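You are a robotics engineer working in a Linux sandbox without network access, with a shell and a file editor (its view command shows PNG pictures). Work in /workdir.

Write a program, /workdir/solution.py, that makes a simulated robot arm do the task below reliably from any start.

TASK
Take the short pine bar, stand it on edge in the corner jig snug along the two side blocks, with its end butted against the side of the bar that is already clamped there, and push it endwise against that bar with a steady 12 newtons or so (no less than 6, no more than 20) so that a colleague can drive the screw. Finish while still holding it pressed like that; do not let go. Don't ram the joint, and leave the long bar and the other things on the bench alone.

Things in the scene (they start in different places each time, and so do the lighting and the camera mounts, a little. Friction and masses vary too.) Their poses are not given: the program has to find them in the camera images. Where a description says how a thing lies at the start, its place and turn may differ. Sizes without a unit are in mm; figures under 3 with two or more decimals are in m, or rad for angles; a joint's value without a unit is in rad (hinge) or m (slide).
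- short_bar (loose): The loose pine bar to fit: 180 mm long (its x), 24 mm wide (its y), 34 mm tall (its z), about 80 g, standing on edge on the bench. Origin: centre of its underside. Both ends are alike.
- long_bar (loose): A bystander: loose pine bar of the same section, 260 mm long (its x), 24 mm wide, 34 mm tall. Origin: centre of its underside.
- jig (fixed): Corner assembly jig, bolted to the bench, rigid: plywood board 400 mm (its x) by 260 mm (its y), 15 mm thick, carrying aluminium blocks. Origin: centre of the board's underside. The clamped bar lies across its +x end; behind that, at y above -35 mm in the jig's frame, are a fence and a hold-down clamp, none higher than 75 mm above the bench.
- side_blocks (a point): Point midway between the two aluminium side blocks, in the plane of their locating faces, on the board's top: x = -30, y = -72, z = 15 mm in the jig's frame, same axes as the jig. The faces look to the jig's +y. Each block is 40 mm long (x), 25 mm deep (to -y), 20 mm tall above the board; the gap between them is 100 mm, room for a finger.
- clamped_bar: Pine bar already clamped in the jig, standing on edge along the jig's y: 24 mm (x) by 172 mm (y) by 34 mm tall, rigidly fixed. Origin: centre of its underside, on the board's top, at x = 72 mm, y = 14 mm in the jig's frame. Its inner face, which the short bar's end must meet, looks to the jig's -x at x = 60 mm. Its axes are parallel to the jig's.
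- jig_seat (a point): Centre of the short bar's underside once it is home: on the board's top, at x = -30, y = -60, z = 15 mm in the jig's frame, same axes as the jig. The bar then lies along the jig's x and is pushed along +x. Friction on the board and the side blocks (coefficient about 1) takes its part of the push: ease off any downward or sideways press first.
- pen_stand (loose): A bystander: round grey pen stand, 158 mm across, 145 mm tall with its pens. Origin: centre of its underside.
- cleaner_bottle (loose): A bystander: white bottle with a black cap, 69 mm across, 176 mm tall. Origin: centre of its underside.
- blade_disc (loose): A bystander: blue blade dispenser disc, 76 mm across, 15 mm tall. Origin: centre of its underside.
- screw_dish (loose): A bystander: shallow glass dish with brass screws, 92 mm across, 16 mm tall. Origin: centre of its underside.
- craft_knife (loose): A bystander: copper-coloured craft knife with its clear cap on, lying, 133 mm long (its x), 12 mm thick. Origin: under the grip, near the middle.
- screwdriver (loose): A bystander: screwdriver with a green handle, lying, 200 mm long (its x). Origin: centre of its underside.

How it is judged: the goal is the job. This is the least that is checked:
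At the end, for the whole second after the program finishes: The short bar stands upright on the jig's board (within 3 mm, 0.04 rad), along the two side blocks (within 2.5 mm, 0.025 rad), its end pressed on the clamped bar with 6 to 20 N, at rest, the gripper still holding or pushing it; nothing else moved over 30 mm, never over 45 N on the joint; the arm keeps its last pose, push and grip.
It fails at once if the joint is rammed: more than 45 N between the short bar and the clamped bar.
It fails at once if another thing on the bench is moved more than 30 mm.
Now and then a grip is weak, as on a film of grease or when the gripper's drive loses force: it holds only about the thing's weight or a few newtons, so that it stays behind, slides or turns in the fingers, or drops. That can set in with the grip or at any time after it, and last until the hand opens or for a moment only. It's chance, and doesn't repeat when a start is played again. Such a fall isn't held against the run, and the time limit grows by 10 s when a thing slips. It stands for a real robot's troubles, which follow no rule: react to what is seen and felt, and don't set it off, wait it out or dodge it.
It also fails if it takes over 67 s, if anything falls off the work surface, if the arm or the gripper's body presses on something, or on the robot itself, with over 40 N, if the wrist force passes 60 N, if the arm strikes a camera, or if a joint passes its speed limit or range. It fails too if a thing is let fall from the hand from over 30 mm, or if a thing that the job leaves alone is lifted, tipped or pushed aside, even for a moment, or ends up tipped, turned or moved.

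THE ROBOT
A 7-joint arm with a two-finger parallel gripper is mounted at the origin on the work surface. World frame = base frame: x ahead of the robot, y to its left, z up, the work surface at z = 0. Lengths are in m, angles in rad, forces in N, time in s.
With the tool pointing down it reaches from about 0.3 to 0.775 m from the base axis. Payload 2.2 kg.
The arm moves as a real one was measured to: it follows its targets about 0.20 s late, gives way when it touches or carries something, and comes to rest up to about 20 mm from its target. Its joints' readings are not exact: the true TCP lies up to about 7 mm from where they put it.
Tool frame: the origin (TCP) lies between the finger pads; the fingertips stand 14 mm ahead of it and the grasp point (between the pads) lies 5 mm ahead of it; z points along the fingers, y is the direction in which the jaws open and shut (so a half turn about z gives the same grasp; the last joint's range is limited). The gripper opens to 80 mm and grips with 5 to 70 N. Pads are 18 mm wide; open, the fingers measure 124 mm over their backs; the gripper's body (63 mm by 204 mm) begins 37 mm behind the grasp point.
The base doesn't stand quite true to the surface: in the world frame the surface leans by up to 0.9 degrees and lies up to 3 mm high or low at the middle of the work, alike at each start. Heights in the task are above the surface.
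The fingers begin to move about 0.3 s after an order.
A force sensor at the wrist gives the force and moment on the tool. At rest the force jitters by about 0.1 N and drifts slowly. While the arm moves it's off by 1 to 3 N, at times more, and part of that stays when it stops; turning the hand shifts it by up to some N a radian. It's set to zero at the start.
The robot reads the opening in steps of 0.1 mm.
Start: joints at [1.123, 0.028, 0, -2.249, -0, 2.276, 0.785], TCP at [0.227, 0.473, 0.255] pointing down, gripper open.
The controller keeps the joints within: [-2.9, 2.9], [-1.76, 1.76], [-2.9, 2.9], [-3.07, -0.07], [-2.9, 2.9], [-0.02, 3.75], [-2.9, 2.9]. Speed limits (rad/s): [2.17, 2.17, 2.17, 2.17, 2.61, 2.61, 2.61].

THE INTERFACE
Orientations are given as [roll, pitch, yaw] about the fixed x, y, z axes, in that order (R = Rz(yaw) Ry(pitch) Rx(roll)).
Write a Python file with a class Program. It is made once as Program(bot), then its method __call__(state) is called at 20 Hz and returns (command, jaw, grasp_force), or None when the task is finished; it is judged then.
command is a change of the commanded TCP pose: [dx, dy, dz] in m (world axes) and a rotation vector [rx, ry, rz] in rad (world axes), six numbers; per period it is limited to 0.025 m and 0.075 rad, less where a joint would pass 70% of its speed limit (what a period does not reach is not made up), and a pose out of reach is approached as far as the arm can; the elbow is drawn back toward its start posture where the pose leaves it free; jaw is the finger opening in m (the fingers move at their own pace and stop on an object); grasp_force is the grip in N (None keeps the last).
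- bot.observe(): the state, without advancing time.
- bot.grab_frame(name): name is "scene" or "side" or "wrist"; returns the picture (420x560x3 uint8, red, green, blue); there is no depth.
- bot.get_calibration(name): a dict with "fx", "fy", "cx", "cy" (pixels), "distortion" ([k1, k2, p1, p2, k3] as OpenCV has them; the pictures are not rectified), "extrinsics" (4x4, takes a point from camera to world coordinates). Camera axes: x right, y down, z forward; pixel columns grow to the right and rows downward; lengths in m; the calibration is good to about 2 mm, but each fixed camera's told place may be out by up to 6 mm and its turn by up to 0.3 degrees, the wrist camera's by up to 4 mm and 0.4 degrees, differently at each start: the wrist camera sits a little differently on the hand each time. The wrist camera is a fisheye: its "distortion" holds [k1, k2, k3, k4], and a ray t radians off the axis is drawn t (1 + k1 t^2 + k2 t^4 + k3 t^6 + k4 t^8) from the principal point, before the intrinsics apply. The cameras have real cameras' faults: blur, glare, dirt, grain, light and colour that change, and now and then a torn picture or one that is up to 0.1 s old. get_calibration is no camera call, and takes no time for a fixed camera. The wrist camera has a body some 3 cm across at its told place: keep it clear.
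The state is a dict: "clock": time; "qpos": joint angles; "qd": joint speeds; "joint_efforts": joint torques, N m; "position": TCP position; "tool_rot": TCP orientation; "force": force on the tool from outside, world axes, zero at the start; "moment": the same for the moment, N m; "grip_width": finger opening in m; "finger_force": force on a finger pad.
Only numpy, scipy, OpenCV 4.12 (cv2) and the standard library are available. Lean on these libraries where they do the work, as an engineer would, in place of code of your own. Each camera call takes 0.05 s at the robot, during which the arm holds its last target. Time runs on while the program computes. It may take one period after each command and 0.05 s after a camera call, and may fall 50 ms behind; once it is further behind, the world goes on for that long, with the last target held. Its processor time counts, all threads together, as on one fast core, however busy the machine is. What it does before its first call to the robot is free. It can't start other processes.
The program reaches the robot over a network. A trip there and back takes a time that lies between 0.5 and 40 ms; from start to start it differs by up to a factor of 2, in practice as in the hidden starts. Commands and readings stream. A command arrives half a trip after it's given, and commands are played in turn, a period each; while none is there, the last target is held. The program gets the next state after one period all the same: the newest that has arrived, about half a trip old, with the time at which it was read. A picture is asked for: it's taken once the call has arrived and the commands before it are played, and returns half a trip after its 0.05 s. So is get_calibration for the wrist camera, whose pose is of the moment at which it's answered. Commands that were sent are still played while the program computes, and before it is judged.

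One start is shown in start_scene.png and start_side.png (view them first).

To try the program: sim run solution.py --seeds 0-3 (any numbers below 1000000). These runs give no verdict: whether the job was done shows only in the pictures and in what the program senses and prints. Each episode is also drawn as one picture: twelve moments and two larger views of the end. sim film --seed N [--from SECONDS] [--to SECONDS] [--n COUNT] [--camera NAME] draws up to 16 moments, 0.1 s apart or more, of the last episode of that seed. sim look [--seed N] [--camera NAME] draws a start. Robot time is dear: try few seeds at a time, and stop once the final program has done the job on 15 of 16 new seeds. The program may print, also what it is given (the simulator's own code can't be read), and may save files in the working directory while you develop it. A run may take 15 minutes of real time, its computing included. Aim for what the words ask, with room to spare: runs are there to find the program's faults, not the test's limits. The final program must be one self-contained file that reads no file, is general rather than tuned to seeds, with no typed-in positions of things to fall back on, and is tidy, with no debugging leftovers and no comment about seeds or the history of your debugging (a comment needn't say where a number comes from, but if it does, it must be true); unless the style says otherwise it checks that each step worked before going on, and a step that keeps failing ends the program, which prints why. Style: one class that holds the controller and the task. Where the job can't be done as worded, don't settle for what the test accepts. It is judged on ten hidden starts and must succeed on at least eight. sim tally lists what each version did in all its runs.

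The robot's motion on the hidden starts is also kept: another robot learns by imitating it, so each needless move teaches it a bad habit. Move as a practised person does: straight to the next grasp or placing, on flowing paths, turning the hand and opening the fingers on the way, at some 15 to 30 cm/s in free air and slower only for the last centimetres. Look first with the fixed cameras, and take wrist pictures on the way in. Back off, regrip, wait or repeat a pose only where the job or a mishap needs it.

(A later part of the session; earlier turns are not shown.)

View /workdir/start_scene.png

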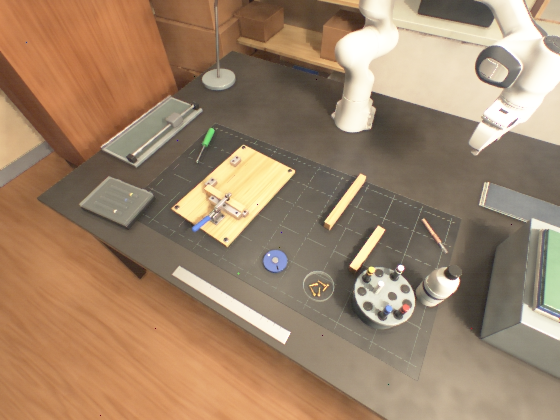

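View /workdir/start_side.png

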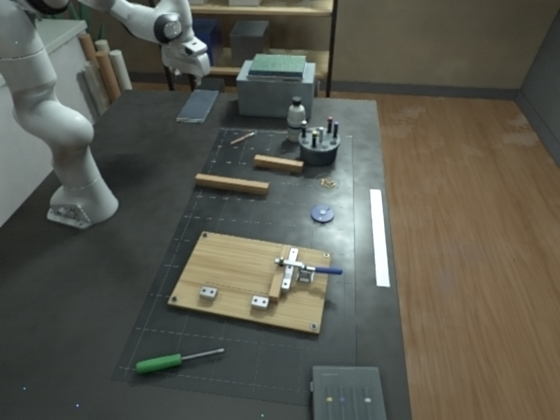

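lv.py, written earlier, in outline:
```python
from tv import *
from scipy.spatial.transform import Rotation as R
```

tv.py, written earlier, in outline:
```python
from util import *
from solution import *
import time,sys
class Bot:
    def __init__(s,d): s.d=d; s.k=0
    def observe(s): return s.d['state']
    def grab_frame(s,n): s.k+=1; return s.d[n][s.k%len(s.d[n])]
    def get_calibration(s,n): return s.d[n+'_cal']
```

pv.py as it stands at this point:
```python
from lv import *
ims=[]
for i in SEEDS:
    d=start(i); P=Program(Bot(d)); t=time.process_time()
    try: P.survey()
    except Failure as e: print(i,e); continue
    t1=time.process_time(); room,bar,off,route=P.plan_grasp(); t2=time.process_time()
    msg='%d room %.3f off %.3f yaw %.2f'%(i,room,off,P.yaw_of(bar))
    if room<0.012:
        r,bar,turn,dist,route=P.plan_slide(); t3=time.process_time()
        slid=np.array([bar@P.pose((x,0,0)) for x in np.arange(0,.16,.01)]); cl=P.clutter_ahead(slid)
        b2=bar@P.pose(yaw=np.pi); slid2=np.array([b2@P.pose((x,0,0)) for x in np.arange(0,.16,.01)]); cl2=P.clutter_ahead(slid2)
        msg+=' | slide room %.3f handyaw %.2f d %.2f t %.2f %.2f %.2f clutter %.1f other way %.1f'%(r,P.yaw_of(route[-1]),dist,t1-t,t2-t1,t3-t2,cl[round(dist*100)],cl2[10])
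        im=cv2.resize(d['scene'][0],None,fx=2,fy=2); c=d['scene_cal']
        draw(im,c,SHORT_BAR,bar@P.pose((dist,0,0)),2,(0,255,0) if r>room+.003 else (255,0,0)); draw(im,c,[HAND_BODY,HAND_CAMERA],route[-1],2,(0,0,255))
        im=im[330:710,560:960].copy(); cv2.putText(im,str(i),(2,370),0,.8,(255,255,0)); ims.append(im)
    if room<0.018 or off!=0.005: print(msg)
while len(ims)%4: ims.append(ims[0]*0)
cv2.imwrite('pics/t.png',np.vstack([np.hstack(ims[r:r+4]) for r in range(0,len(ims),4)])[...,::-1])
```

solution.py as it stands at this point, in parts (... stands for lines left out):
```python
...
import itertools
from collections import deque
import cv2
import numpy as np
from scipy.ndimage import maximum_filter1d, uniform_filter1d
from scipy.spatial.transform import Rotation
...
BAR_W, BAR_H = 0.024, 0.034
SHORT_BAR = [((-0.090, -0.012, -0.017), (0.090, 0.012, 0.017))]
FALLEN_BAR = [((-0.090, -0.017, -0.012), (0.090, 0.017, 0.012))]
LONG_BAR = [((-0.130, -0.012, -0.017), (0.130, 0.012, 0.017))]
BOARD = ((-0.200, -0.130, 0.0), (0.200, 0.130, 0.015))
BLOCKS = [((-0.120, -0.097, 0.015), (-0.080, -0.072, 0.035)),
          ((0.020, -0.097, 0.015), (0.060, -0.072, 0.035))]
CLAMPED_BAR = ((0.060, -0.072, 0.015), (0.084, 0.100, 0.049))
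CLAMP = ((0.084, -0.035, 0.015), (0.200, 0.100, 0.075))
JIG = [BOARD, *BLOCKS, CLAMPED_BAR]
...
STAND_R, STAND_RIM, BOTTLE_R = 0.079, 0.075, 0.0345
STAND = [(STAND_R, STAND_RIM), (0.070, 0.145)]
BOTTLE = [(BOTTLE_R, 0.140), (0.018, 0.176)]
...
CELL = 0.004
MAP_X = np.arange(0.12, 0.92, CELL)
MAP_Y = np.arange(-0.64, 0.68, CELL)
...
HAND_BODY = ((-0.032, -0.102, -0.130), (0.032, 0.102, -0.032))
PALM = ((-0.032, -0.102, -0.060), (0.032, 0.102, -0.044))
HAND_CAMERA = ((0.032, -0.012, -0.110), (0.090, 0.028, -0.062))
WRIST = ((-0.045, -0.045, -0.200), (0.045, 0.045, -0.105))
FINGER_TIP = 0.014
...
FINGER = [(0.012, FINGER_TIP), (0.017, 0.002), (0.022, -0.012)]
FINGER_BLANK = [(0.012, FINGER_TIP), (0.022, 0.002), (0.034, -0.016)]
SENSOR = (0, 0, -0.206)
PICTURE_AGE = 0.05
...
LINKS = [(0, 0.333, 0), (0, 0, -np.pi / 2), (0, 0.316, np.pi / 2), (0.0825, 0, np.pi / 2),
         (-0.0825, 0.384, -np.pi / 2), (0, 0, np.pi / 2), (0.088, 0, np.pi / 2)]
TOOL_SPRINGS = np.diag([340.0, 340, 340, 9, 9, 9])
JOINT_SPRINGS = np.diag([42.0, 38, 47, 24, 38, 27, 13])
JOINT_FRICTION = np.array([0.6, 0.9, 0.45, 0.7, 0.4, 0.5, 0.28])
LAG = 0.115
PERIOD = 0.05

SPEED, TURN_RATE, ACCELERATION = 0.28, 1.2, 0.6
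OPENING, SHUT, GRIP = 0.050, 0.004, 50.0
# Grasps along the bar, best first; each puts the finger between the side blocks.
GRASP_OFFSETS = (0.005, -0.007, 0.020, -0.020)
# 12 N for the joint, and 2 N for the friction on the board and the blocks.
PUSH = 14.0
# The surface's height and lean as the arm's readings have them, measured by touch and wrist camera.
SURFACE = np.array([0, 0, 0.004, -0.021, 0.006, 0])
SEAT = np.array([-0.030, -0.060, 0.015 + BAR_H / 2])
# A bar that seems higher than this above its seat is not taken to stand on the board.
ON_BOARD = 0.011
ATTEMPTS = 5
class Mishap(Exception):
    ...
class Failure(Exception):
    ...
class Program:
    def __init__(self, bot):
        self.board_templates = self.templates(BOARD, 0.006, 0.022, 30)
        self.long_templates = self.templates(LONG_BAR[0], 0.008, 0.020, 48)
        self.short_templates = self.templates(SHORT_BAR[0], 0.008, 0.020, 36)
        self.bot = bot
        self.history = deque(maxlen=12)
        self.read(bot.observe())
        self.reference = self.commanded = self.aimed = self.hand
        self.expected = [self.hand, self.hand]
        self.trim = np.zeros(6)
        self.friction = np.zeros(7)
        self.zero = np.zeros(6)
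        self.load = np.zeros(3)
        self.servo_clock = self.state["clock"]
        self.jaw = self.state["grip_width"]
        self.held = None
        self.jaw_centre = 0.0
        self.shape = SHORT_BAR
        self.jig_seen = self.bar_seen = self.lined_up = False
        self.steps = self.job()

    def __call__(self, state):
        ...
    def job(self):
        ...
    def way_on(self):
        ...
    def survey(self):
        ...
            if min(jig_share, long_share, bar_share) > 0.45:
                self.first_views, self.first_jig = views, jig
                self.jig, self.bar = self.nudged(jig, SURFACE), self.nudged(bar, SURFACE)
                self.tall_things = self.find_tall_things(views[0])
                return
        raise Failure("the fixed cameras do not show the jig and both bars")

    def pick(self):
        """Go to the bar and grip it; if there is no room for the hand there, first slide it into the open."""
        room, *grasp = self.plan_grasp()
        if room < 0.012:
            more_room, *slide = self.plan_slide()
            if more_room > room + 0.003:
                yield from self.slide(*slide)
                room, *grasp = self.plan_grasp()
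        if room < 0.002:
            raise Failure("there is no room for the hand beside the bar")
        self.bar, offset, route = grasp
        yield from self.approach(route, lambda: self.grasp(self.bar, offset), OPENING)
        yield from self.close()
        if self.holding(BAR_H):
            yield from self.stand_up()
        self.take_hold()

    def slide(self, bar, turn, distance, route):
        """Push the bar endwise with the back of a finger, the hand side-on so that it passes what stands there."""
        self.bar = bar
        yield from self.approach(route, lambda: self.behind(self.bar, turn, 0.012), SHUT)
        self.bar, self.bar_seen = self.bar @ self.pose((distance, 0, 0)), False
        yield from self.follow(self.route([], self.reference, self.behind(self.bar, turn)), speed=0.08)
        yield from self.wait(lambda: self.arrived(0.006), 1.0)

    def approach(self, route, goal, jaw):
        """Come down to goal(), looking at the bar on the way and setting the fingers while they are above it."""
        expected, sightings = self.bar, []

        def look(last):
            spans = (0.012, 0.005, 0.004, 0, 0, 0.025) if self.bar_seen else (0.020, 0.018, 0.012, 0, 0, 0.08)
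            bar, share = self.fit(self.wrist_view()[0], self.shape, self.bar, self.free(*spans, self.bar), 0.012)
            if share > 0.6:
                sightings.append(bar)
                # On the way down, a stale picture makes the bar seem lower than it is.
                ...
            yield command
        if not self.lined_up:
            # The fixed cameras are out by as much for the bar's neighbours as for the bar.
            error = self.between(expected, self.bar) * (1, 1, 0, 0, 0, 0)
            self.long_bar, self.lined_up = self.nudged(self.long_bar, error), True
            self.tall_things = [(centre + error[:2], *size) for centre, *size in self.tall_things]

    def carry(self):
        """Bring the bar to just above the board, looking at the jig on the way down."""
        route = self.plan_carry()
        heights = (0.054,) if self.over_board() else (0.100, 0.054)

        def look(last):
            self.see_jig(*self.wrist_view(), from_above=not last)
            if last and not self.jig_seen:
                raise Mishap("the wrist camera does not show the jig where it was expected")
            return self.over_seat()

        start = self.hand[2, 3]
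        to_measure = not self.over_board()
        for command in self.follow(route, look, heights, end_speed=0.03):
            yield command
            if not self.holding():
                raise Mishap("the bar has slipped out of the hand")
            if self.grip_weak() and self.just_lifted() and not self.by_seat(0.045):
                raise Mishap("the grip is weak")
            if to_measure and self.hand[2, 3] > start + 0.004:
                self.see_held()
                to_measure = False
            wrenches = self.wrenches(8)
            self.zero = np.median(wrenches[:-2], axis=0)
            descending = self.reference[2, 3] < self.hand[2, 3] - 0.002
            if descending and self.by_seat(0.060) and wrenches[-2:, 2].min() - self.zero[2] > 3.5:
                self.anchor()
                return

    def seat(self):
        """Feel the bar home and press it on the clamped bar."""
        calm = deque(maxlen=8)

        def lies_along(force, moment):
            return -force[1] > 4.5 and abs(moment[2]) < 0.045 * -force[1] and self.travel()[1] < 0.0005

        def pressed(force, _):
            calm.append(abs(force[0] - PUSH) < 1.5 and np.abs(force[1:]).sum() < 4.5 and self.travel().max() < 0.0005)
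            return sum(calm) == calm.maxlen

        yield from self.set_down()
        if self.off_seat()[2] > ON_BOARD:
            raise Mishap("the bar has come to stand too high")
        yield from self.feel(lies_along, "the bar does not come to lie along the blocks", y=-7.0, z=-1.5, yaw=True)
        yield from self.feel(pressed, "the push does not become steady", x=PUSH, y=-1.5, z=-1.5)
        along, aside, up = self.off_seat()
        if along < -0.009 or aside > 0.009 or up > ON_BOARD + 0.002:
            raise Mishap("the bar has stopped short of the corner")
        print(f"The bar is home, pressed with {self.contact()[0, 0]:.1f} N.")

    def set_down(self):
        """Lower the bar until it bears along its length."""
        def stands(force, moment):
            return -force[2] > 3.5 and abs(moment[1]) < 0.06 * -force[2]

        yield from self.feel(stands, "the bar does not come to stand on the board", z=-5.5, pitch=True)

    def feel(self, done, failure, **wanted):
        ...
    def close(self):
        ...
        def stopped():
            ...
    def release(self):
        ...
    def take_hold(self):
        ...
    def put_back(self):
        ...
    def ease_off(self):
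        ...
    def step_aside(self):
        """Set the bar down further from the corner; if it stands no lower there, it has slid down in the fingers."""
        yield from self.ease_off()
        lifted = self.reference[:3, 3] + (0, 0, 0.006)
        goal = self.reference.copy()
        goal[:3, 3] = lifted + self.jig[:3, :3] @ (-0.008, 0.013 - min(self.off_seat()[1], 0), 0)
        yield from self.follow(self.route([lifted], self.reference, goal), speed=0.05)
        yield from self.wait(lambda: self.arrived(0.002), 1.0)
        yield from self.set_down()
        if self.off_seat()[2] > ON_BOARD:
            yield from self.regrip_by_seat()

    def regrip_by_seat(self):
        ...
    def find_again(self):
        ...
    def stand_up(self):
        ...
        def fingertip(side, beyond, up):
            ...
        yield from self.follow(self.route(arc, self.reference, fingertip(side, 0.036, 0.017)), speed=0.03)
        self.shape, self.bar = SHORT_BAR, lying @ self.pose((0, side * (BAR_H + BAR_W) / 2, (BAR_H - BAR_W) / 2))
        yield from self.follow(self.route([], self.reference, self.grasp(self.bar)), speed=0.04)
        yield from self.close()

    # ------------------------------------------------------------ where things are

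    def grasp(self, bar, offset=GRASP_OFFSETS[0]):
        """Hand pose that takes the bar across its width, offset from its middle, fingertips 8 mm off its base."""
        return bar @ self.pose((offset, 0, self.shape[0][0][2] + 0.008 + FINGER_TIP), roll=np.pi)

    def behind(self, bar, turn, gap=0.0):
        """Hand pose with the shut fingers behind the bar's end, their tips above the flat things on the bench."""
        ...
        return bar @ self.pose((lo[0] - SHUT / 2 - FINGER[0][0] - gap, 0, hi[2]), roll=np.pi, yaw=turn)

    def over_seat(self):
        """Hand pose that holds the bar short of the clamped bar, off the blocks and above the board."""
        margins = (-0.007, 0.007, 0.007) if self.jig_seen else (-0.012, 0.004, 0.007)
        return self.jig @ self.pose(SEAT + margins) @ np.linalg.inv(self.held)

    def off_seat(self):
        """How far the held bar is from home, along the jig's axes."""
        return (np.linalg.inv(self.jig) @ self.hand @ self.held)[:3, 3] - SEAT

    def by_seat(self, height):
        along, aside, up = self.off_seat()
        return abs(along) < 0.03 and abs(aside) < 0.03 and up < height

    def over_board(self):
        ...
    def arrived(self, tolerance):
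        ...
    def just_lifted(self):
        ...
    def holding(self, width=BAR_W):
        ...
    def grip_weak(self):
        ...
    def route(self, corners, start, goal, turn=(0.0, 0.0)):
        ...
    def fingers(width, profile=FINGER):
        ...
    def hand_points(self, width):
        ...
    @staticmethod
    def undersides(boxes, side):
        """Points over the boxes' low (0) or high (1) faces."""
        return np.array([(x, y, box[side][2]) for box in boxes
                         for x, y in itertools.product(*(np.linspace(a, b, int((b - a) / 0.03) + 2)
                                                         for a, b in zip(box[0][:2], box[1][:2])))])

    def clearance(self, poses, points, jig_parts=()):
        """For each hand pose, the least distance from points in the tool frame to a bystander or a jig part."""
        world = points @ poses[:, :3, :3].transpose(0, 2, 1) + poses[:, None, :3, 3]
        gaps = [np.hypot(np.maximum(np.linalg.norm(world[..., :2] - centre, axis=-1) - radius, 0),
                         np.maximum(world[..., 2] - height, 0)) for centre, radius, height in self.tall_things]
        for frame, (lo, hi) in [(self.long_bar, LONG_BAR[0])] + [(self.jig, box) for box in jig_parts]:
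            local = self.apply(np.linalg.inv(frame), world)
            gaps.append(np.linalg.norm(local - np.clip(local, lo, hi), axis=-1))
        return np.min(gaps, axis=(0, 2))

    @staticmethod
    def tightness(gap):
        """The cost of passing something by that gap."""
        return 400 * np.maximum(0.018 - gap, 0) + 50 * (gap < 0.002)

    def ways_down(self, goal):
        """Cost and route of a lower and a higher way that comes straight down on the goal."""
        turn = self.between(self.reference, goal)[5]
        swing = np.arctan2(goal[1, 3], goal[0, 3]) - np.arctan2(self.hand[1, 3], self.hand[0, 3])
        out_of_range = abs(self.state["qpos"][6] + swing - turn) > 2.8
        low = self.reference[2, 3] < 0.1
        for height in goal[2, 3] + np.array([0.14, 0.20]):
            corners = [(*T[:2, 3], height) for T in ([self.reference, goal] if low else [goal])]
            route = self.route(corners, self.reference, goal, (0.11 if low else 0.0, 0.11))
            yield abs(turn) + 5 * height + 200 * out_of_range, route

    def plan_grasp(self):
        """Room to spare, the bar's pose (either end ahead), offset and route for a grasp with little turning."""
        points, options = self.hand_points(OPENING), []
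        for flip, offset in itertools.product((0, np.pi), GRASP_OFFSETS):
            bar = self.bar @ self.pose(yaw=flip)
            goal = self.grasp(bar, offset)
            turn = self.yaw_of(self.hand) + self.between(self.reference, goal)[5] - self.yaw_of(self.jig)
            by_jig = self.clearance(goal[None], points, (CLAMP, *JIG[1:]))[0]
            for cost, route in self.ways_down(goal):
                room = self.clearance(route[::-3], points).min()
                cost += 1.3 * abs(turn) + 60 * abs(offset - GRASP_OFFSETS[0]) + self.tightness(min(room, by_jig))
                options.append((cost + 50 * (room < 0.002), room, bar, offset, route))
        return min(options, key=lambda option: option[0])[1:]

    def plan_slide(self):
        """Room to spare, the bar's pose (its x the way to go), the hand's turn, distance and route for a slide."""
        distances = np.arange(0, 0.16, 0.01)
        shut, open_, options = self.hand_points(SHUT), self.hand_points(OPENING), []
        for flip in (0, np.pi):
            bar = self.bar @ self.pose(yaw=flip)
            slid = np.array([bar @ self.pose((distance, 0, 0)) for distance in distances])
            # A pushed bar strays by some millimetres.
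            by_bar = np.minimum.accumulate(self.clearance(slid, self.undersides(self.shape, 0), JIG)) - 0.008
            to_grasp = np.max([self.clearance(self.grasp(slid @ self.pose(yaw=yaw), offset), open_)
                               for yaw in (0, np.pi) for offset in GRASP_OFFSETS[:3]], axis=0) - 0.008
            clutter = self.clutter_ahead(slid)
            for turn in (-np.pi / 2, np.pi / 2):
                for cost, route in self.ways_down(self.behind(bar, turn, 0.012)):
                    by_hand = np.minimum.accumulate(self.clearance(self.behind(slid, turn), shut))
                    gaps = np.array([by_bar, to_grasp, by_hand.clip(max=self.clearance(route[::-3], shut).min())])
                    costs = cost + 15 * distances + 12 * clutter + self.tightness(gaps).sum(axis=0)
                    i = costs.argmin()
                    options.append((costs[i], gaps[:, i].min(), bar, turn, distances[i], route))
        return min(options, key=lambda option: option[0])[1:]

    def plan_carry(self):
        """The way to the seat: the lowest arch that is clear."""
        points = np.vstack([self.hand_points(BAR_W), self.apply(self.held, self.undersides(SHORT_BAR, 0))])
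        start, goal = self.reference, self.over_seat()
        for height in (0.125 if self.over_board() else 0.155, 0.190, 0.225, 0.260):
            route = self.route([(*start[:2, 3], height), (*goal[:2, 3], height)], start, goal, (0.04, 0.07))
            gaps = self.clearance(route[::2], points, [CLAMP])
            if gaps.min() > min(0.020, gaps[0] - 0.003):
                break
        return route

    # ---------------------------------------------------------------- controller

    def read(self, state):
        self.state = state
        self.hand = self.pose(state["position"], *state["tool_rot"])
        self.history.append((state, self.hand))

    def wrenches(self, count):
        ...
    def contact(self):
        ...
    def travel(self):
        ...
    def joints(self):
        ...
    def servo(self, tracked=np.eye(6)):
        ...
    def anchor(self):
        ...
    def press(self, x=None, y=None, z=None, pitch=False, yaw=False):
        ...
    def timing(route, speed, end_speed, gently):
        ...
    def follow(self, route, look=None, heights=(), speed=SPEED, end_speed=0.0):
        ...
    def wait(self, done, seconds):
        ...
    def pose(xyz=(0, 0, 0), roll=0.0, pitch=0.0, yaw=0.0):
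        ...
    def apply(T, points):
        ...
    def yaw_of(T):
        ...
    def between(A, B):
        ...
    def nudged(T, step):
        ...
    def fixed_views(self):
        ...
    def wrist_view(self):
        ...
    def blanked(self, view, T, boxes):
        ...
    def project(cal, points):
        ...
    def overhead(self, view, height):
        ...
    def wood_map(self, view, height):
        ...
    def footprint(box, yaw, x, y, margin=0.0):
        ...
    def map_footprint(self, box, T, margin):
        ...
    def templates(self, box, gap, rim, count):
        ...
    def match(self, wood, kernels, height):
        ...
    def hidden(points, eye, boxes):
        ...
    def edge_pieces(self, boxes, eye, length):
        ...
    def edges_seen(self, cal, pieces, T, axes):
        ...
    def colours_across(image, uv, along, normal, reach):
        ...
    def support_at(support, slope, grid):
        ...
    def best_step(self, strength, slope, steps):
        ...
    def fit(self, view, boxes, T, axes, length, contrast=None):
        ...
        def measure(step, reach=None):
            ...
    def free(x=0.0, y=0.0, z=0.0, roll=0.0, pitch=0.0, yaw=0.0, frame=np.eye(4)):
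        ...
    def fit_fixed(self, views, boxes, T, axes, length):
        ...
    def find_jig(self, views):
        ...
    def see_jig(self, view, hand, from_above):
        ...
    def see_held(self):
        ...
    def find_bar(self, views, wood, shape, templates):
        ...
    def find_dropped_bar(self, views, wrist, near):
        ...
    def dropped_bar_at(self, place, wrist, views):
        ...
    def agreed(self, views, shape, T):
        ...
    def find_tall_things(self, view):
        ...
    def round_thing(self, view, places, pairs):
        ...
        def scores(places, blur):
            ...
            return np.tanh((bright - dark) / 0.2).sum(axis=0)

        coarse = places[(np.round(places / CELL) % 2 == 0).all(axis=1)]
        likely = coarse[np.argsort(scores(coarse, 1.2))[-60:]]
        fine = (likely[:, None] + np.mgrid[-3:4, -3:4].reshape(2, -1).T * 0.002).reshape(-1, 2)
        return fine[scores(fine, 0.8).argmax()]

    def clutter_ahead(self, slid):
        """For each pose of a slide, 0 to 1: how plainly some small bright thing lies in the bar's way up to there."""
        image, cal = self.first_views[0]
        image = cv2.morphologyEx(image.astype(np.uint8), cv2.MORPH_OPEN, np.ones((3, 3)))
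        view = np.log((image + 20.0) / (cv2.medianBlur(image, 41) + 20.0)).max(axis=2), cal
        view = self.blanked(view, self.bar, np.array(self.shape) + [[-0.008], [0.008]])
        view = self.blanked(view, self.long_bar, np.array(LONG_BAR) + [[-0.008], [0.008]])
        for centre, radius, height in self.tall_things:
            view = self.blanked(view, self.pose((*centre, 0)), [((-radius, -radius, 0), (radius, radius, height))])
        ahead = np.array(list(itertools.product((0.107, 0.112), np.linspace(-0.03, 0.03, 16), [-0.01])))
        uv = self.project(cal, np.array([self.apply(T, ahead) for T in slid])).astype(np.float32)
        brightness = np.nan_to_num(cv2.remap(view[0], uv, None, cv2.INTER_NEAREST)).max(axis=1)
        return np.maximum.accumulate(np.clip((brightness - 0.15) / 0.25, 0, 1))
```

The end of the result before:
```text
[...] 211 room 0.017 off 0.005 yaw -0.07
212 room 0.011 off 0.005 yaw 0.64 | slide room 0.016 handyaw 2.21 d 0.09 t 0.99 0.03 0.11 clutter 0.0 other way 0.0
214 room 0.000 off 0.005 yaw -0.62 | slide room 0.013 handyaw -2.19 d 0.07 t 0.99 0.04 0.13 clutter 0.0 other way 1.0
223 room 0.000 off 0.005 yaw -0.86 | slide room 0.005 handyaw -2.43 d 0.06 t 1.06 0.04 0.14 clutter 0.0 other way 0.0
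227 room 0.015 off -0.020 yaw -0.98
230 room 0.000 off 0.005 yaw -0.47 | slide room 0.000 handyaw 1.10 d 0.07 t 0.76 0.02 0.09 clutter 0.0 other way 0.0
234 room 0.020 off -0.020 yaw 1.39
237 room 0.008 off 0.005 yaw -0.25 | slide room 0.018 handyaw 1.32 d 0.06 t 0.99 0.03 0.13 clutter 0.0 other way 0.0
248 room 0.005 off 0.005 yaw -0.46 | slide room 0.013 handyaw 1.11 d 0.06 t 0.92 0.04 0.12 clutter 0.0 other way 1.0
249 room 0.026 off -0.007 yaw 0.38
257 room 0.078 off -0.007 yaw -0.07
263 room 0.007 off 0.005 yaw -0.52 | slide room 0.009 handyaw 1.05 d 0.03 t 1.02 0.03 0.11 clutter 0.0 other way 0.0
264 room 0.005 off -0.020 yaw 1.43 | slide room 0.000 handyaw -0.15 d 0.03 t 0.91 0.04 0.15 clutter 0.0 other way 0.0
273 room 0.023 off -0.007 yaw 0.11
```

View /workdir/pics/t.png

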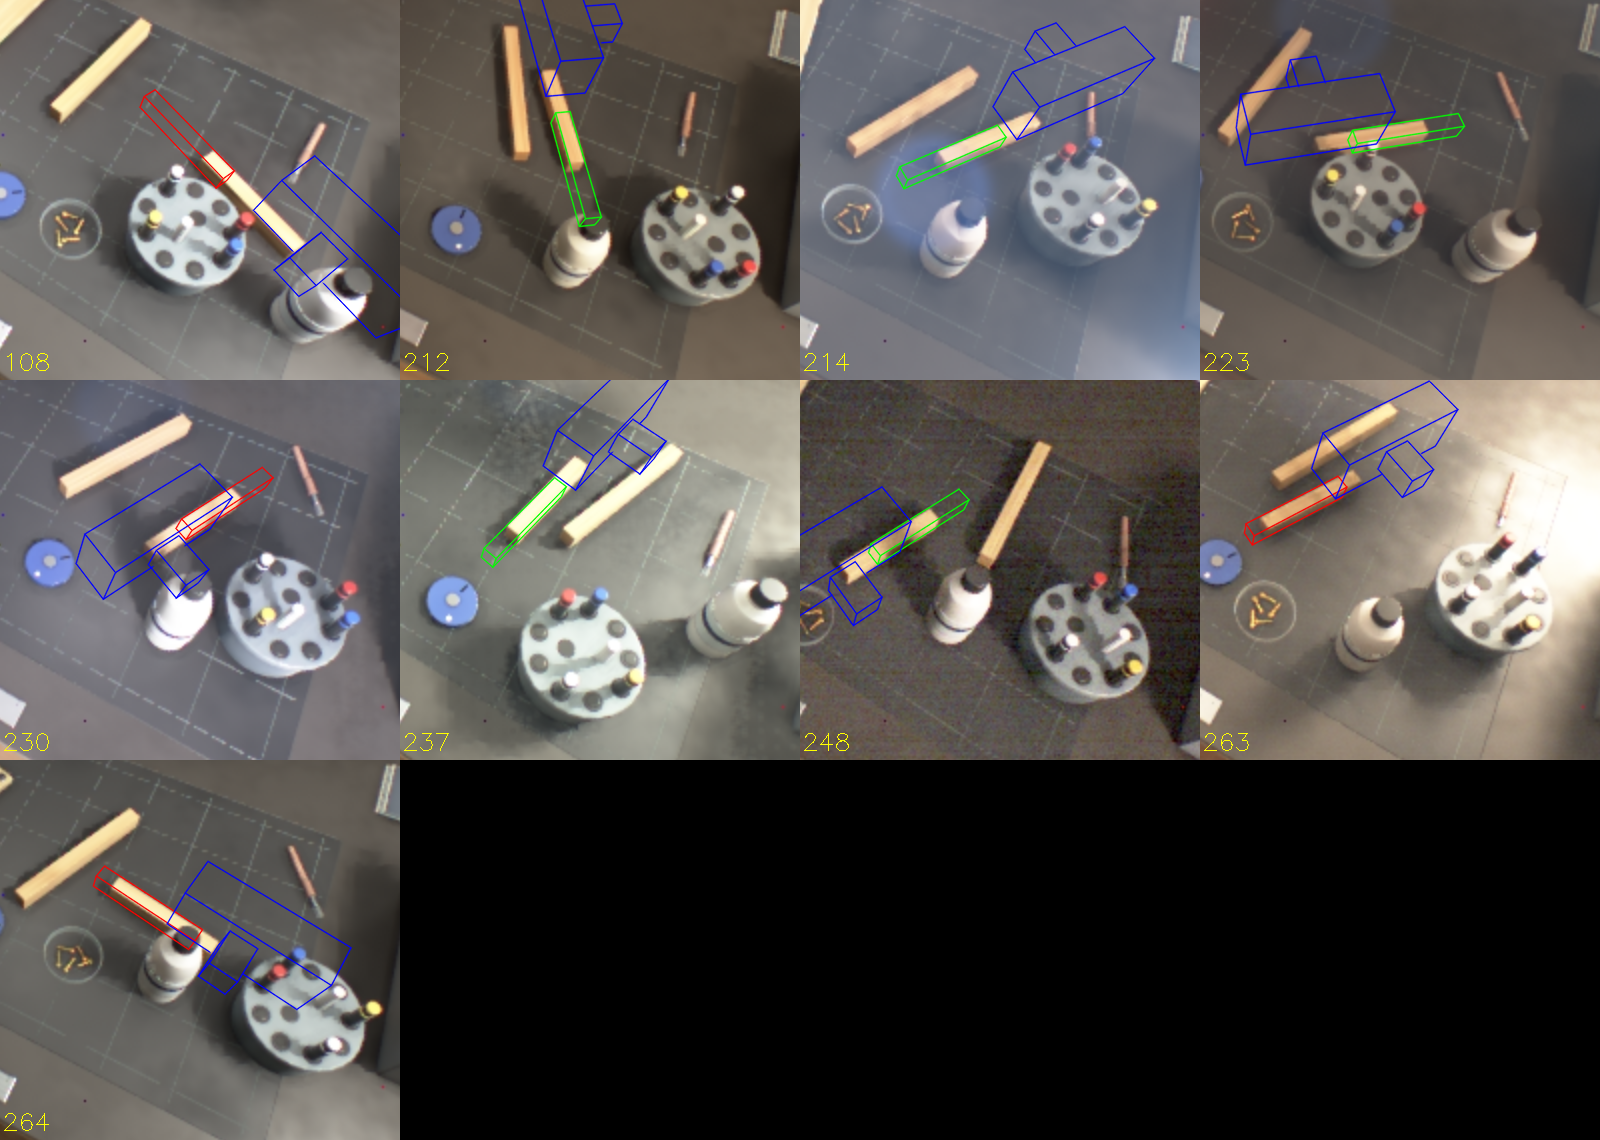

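```bash
cd /workdir && cp solution.py sol_slide.py && python3 - <<'P'
s=open('solution.py').read()
def rep(a,b):
    global s
    assert s.count(a)==1,(s.count(a),a)
    s=s.replace(a,b)
def cut(a,b,new):
    global s
    i=s.index(a); j=s.index(b,i) if b else len(s); s=s[:i]+new+s[j:]
cut('\n    def clutter_ahead',None,'')
cut('OPENING, SHUT, GRIP','# 12 N for','''OPENING, GRIP = 0.050, 50.0
# Grasps: offset along the bar, backward lean of the hand, twist given to the bar by the closing fingers.
# Up to IN_GAP a finger fits between the side blocks; the others are for a bar that stands close by something.
GRASPS = ([(offset, 0, 0) for offset in (0.005, -0.007, 0.020, -0.020, 0.040, -0.040, 0.058, -0.058, 0.075)]
          + list(itertools.product([-0.075], (0, 0.35, 0.7), (0, 0.14, -0.14, 0.28, -0.28))))
IN_GAP = 0.030
''')
cut('    def pick(self):','    def carry(self):','''    def pick(self):
        """Go to the bar, looking at it on the way down, and grip it."""
        self.jaw = OPENING
        self.bar, grasp, route = self.plan_pick()
        expected, sightings = self.bar, []

        def look(last):
            spans = (0.012, 0.005, 0.004, 0, 0, 0.025) if self.bar_seen else (0.020, 0.018, 0.012, 0, 0, 0.08)
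            bar, share = self.fit(self.wrist_view()[0], self.shape, self.bar, self.free(*spans, self.bar), 0.012)
            if share > 0.6:
                sightings.append(bar)
                # On the way down, a stale picture makes the bar seem lower than it is.
                self.bar = [T for T in sightings if T[2, 3] > sightings[0][2, 3] - 0.003][-1]
            if last and not (sightings or self.bar_seen):
                raise Mishap("the wrist camera does not show the bar where it was expected")
            return self.grasp(self.bar, *grasp)

        yield from self.follow(route, look, (0.105, 0.078))
        if self.taken_at is None:
            # The fixed cameras are out by as much for the bar's neighbours as for the bar.
            error = self.between(expected, self.bar) * (1, 1, 0, 0, 0, 0)
            self.long_bar = self.nudged(self.long_bar, error)
            self.tall_things = [(centre + error[:2], *size) for centre, *size in self.tall_things]
        yield from self.close()
        self.bar = self.twisted(self.bar, *grasp)
        if self.holding(BAR_H):
            yield from self.stand_up()
        self.take_hold()

''')
rep("        self.jig_seen = self.bar_seen = self.lined_up = False\n","        self.jig_seen = self.bar_seen = False\n")
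rep("        self.held = None\n        self.jaw_centre","        self.held = self.taken_at = None\n        self.jaw_centre")
rep('''        yield from self.set_down()
        if self.off_seat()[2] > ON_BOARD:
            raise''','''        if self.held_by_end():
            yield from self.change_grip()
        yield from self.set_down()
        if self.off_seat()[2] > ON_BOARD:
            raise''')
rep('''    def set_down(self):''','''    def change_grip(self):
        """Stand a bar that is held by its end on the board, take it by its middle and bring it to the corner."""
        yield from self.set_down()
        yield from self.regrip_by_seat()
        self.see_jig(*self.wrist_view(), from_above=False)
        yield from self.follow(self.route([], self.reference, self.over_seat(0.003)), speed=0.08)

    def set_down(self):''')
cut('    def grasp(self, bar','    def off_seat','''    def grasp(self, bar, offset=GRASPS[0][0], lean=0.0, twist=0.0):
        """Hand pose that takes the bar across its width, fingertips 8 mm off its base."""
        height = self.shape[0][0][2] + 0.008 + FINGER_TIP * np.cos(lean) + 0.010 * np.sin(lean)
        return bar @ self.pose((offset, 0, height), roll=np.pi, pitch=-lean, yaw=twist)

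    def twisted(self, bar, offset, _lean, twist):
        """The bar's pose once the fingers have closed on it."""
        return bar @ self.pose((offset, 0, 0), yaw=twist) @ self.pose((-offset, 0, 0))

    def held_by_end(self):
        return abs(np.linalg.inv(self.held)[0, 3]) > IN_GAP

    def over_seat(self, height=0.007):
        """Hand pose that holds the bar short of the clamped bar, off the blocks and above the board."""
        margins = (-0.028, 0.036) if self.held_by_end() else (-0.007, 0.007) if self.jig_seen else (-0.012, 0.004)
        return self.jig @ self.pose(SEAT + (*margins, height)) @ np.linalg.inv(self.held)

''')
rep("return abs(along) < 0.03 and abs(aside) < 0.03 and up < height","return -0.05 < along < 0.03 and -0.03 < aside < 0.06 and up < height")
cut('    def clearance(self','    # ---------------------------------------------------------------- controller','''    def clearance(self, poses, points, jig_parts=()):
        """For each pose, the least gap from points in its frame to a bystander or a jig part; negative inside."""
        world = points @ poses[:, :3, :3].transpose(0, 2, 1) + poses[:, None, :3, 3]
        # Tall things get 6 mm more: the hand passes them while it is still moving fast.
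        gaps = [np.maximum(np.linalg.norm(world[..., :2] - centre, axis=-1) - radius, world[..., 2] - height) - 0.006
                for centre, radius, height in self.tall_things]
        for frame, (lo, hi) in [(self.long_bar, LONG_BAR[0])] + [(self.jig, box) for box in jig_parts]:
            local = self.apply(np.linalg.inv(frame), world)
            gaps.append(np.maximum(lo - local, local - hi).max(axis=-1))
        return np.min(gaps, axis=(0, 2))

    @staticmethod
    def tightness(gap):
        """The cost of passing something by that gap, in radians of turning."""
        return 800 * max(0.012 - gap, 0)

    def plan_pick(self):
        """The bar's pose (either end ahead), the grasp and the way there: little turning, no grazing."""
        points, bar_points = self.hand_points(OPENING), self.undersides(self.shape, 0)
        grasps = []
        for bar, grasp in itertools.product((self.bar, self.bar @ self.pose(yaw=np.pi)), GRASPS):
            offset, lean, twist = grasp
            if self.shape is FALLEN_BAR and lean + abs(twist):
                continue
            goal = self.grasp(bar, *grasp)
            turn = self.yaw_of(goal @ np.linalg.inv(self.reference) @ self.pose())
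            turn = (self.yaw_of(goal) - self.yaw_of(self.reference) + np.pi) % (2 * np.pi) - np.pi
            turn_back = abs(self.yaw_of(self.reference) + turn - self.yaw_of(self.jig))
            swing = np.arctan2(goal[1, 3], goal[0, 3]) - np.arctan2(self.hand[1, 3], self.hand[0, 3])
            last_joint = self.state["qpos"][6] + swing - turn
            cost = (abs(turn) + 1.3 * turn_back + 100 * (abs(last_joint) > 2.7 or turn_back > 3.0)
                    + 30 * abs(offset - GRASPS[0][0]) + 3 * (abs(offset) > IN_GAP) + 2 * lean + 6 * abs(twist))
            gap = self.clearance(goal[None], points, (CLAMP, *JIG[1:]))[0]
            if twist:
                gap = min(gap, self.clearance(self.twisted(bar, *grasp)[None], bar_points, JIG[1:])[0])
            grasps.append((cost, gap, bar, grasp, goal))
        options = []
        for cost, gap, bar, grasp, goal in sorted(grasps, key=lambda g: g[0] + self.tightness(g[1]))[:4]:
            for height in (0.14, 0.20):
                route = self.route([goal[:3, 3] + (0, 0, height)], self.reference, goal, (0.0, 0.11))
                room = self.clearance(route[::-3], points).min()
                if room > -0.004:
                    options.append((cost + 5 * height + self.tightness(min(gap, room)), bar, grasp, route))
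        if not options:
            raise Failure("there is no room for the hand beside the bar")
        return min(options, key=lambda option: option[0])[1:]

    def plan_carry(self):
        """The way to the seat: the lowest arch that is clear."""
        points = np.vstack([self.hand_points(BAR_W), self.apply(self.held, self.undersides(SHORT_BAR, 0))])
        start, goal, options = self.reference, self.over_seat(), []
        for height, rise in itertools.product((0.125 if self.over_board() else 0.155, 0.190, 0.240), (0.04, 0.14)):
            route = self.route([(*start[:2, 3], height), (*goal[:2, 3], height)], start, goal, (rise, 0.07))
            gaps = self.clearance(route[::2], points, [CLAMP])
            if gaps.min() > min(0.016, gaps[0] - 0.002):
                return route
            options.append((gaps.min(), route))
        return max(options, key=lambda option: option[0])[1]

''')
rep("            turn = self.yaw_of(goal @ np.linalg.inv(self.reference) @ self.pose())\n","")
open('solution.py','w').write(s)
P
cat > pv.py <<'P'
from lv import *
ims=[]
for i in SEEDS:
    d=start(i); P=Program(Bot(d)); t=time.process_time()
    try: P.survey(); t1=time.process_time(); bar,g,route=P.plan_pick(); t2=time.process_time()
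    except Failure as e: print(i,e); continue
    room=P.clearance(route,P.hand_points(OPENING)).min()
    P.reference=P.hand=route[-1]; P.bar=P.twisted(bar,*g); P.state={**P.state,'grip_width':.024}; P.take_hold(); r2=P.plan_carry(); t3=time.process_time()
    room2=P.clearance(r2,np.vstack([P.hand_points(BAR_W), P.apply(P.held, P.undersides(SHORT_BAR, 0))]),[CLAMP]).min()
    if min(room,room2)<0.012 or g[0]!=0.005 or r2[:,2,3].max()>.16: print(i,'room %.3f %.3f'%(room,room2),g,'yaw %.2f z %.3f t %.2f %.2f %.2f'%(P.yaw_of(route[-1]),r2[:,2,3].max(),t1-t,t2-t1,t3-t2))
    if abs(g[0])>.03:
        im=cv2.resize(d['scene'][0],None,fx=2,fy=2); c=d['scene_cal']
        draw(im,c,SHORT_BAR,P.hand@P.held,2,(0,255,0)); draw(im,c,[HAND_BODY,HAND_CAMERA],route[-1],2,(0,0,255))
        im=im[330:710,560:960].copy(); cv2.putText(im,str(i),(2,370),0,.8,(255,255,0)); ims.append(im)
while len(ims)%4: ims.append(ims[0]*0)
cv2.imwrite('pics/t.png',np.vstack([np.hstack(ims[r:r+4]) for r in range(0,len(ims),4)])[...,::-1])
P
python3 pv.py
cat > jl.py <<'P'
from tv import *
import glob
np.set_printoptions(precision=1,suppress=True)
for sd in (0,17,18,19,20,21,22,13):
    d=pickle.load(open('data/run%d.pkl'%sd,'rb')); p=d['pics'][-1]; J=d['L'][-1]['jig']; out=[]
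    for dx,dy in ((0,0),(.005,.004),(-.005,-.004),(.004,-.005)):
        P.held=d['L'][-1]['held']; P.jig=J@P.pose((dx,dy,0)); P.jig_seen=False; P.see_jig((p[2],p[3]),p[4],False)
        out.append(P.between(J@P.pose(SEAT),P.jig@P.pose(SEAT))[[0,1,2,5]]*1e3 if P.jig_seen else None)
    print(sd,*out)
P
python3 jl.py
```

View /workdir/pics/t.png

```text
0 room 0.015 0.015 (-0.04, 0, 0) yaw 1.83 z 0.155 t 0.78 0.02 0.01
11 room 0.023 0.023 (0.02, 0, 0) yaw -1.15 z 0.155 t 1.06 0.04 0.01
108 room 0.001 0.000 (-0.075, 0.7, -0.28) yaw 0.89 z 0.190 t 0.73 0.02 0.02
203 the fixed cameras do not show the jig and both bars
212 room 0.012 0.024 (0.02, 0, 0) yaw 0.64 z 0.155 t 1.06 0.03 0.01
214 room 0.015 0.015 (0.075, 0, 0) yaw -0.62 z 0.155 t 0.99 0.03 0.01
223 room 0.020 0.020 (-0.075, 0, 0) yaw -0.86 z 0.155 t 0.97 0.03 0.01
227 room 0.009 0.009 (-0.02, 0, 0) yaw -0.98 z 0.155 t 0.84 0.03 0.01
230 room 0.015 0.015 (-0.075, 0, 0) yaw -0.47 z 0.155 t 0.96 0.04 0.01
234 room 0.014 0.014 (-0.02, 0, 0) yaw 1.39 z 0.155 t 0.96 0.04 0.01
237 room 0.011 0.022 (-0.02, 0, 0) yaw -0.25 z 0.155 t 1.04 0.03 0.01
248 room 0.013 0.019 (0.075, 0, 0) yaw -0.46 z 0.155 t 1.05 0.04 0.01
249 room 0.020 0.020 (-0.007, 0, 0) yaw 0.38 z 0.155 t 1.08 0.03 0.01
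263 room 0.007 0.020 (-0.02, 0, 0) yaw -0.52 z 0.155 t 1.06 0.04 0.01
264 room 0.015 0.018 (-0.04, 0, 0) yaw 1.43 z 0.155 t 0.93 0.03 0.01
265 room 0.054 0.042 (-0.075, 0, -0.14) yaw -0.08 z 0.155 t 1.03 0.03 0.01
273 room 0.017 0.017 (-0.007, 0, 0) yaw 0.11 z 0.155 t 0.92 0.04 0.01
0 [ 0.7  1.1 -0.1 -6. ] [ 0.7  1.1 -0.2 -5.7] [ 0.7  1.1 -0.1 -5.7] [ 0.7  1.2 -0.1 -6.1]
17 [-0.1  2.3  0.4 -4.5] [-0.1  2.4  0.5 -4.6] [-0.1  2.3  0.4 -4.4] [-0.1  2.4  0.5 -4.7]
18 [ 0.3  1.  -0.9  1.8] [ 0.8  1.  -0.8  1.5] [ 0.8  1.  -0.8  1.2] [ 0.5  1.2 -0.5  1. ]
19 [-0.2  2.2 -0.3 -7.3] [ 0.5  2.7  0.8 -9.5] [-0.2  2.2 -0.4 -6.6] [ 0.2  2.5  0.3 -8.7]
20 [-0.8  0.8 -0.5 -4.9] [-1.1  0.2 -1.2 -1.8] [-1.1  0.2 -1.2 -1.5] [-1.2  0.2 -1.3 -1.3]
21 [ 0.1  1.3  0.8 -6.9] [ 0.1  1.2  0.6 -6.5] [ 0.1  1.2  0.7 -6.2] [ 0.1  1.2  0.7 -6.5]
22 [ 0.5  1.6  0.5 -7.2] [ 0.3  2.   1.2 -8.6] [ 0.3  2.   1.2 -8.1] [ 0.3  2.   1.2 -8.5]
13 [-1.7  0.6 -0.6 -1.4] [-0.9  1.5  0.8 -5.3] [-0.   2.   1.6 -7.5] [ 0.   1.9  1.5 -7.3]
```

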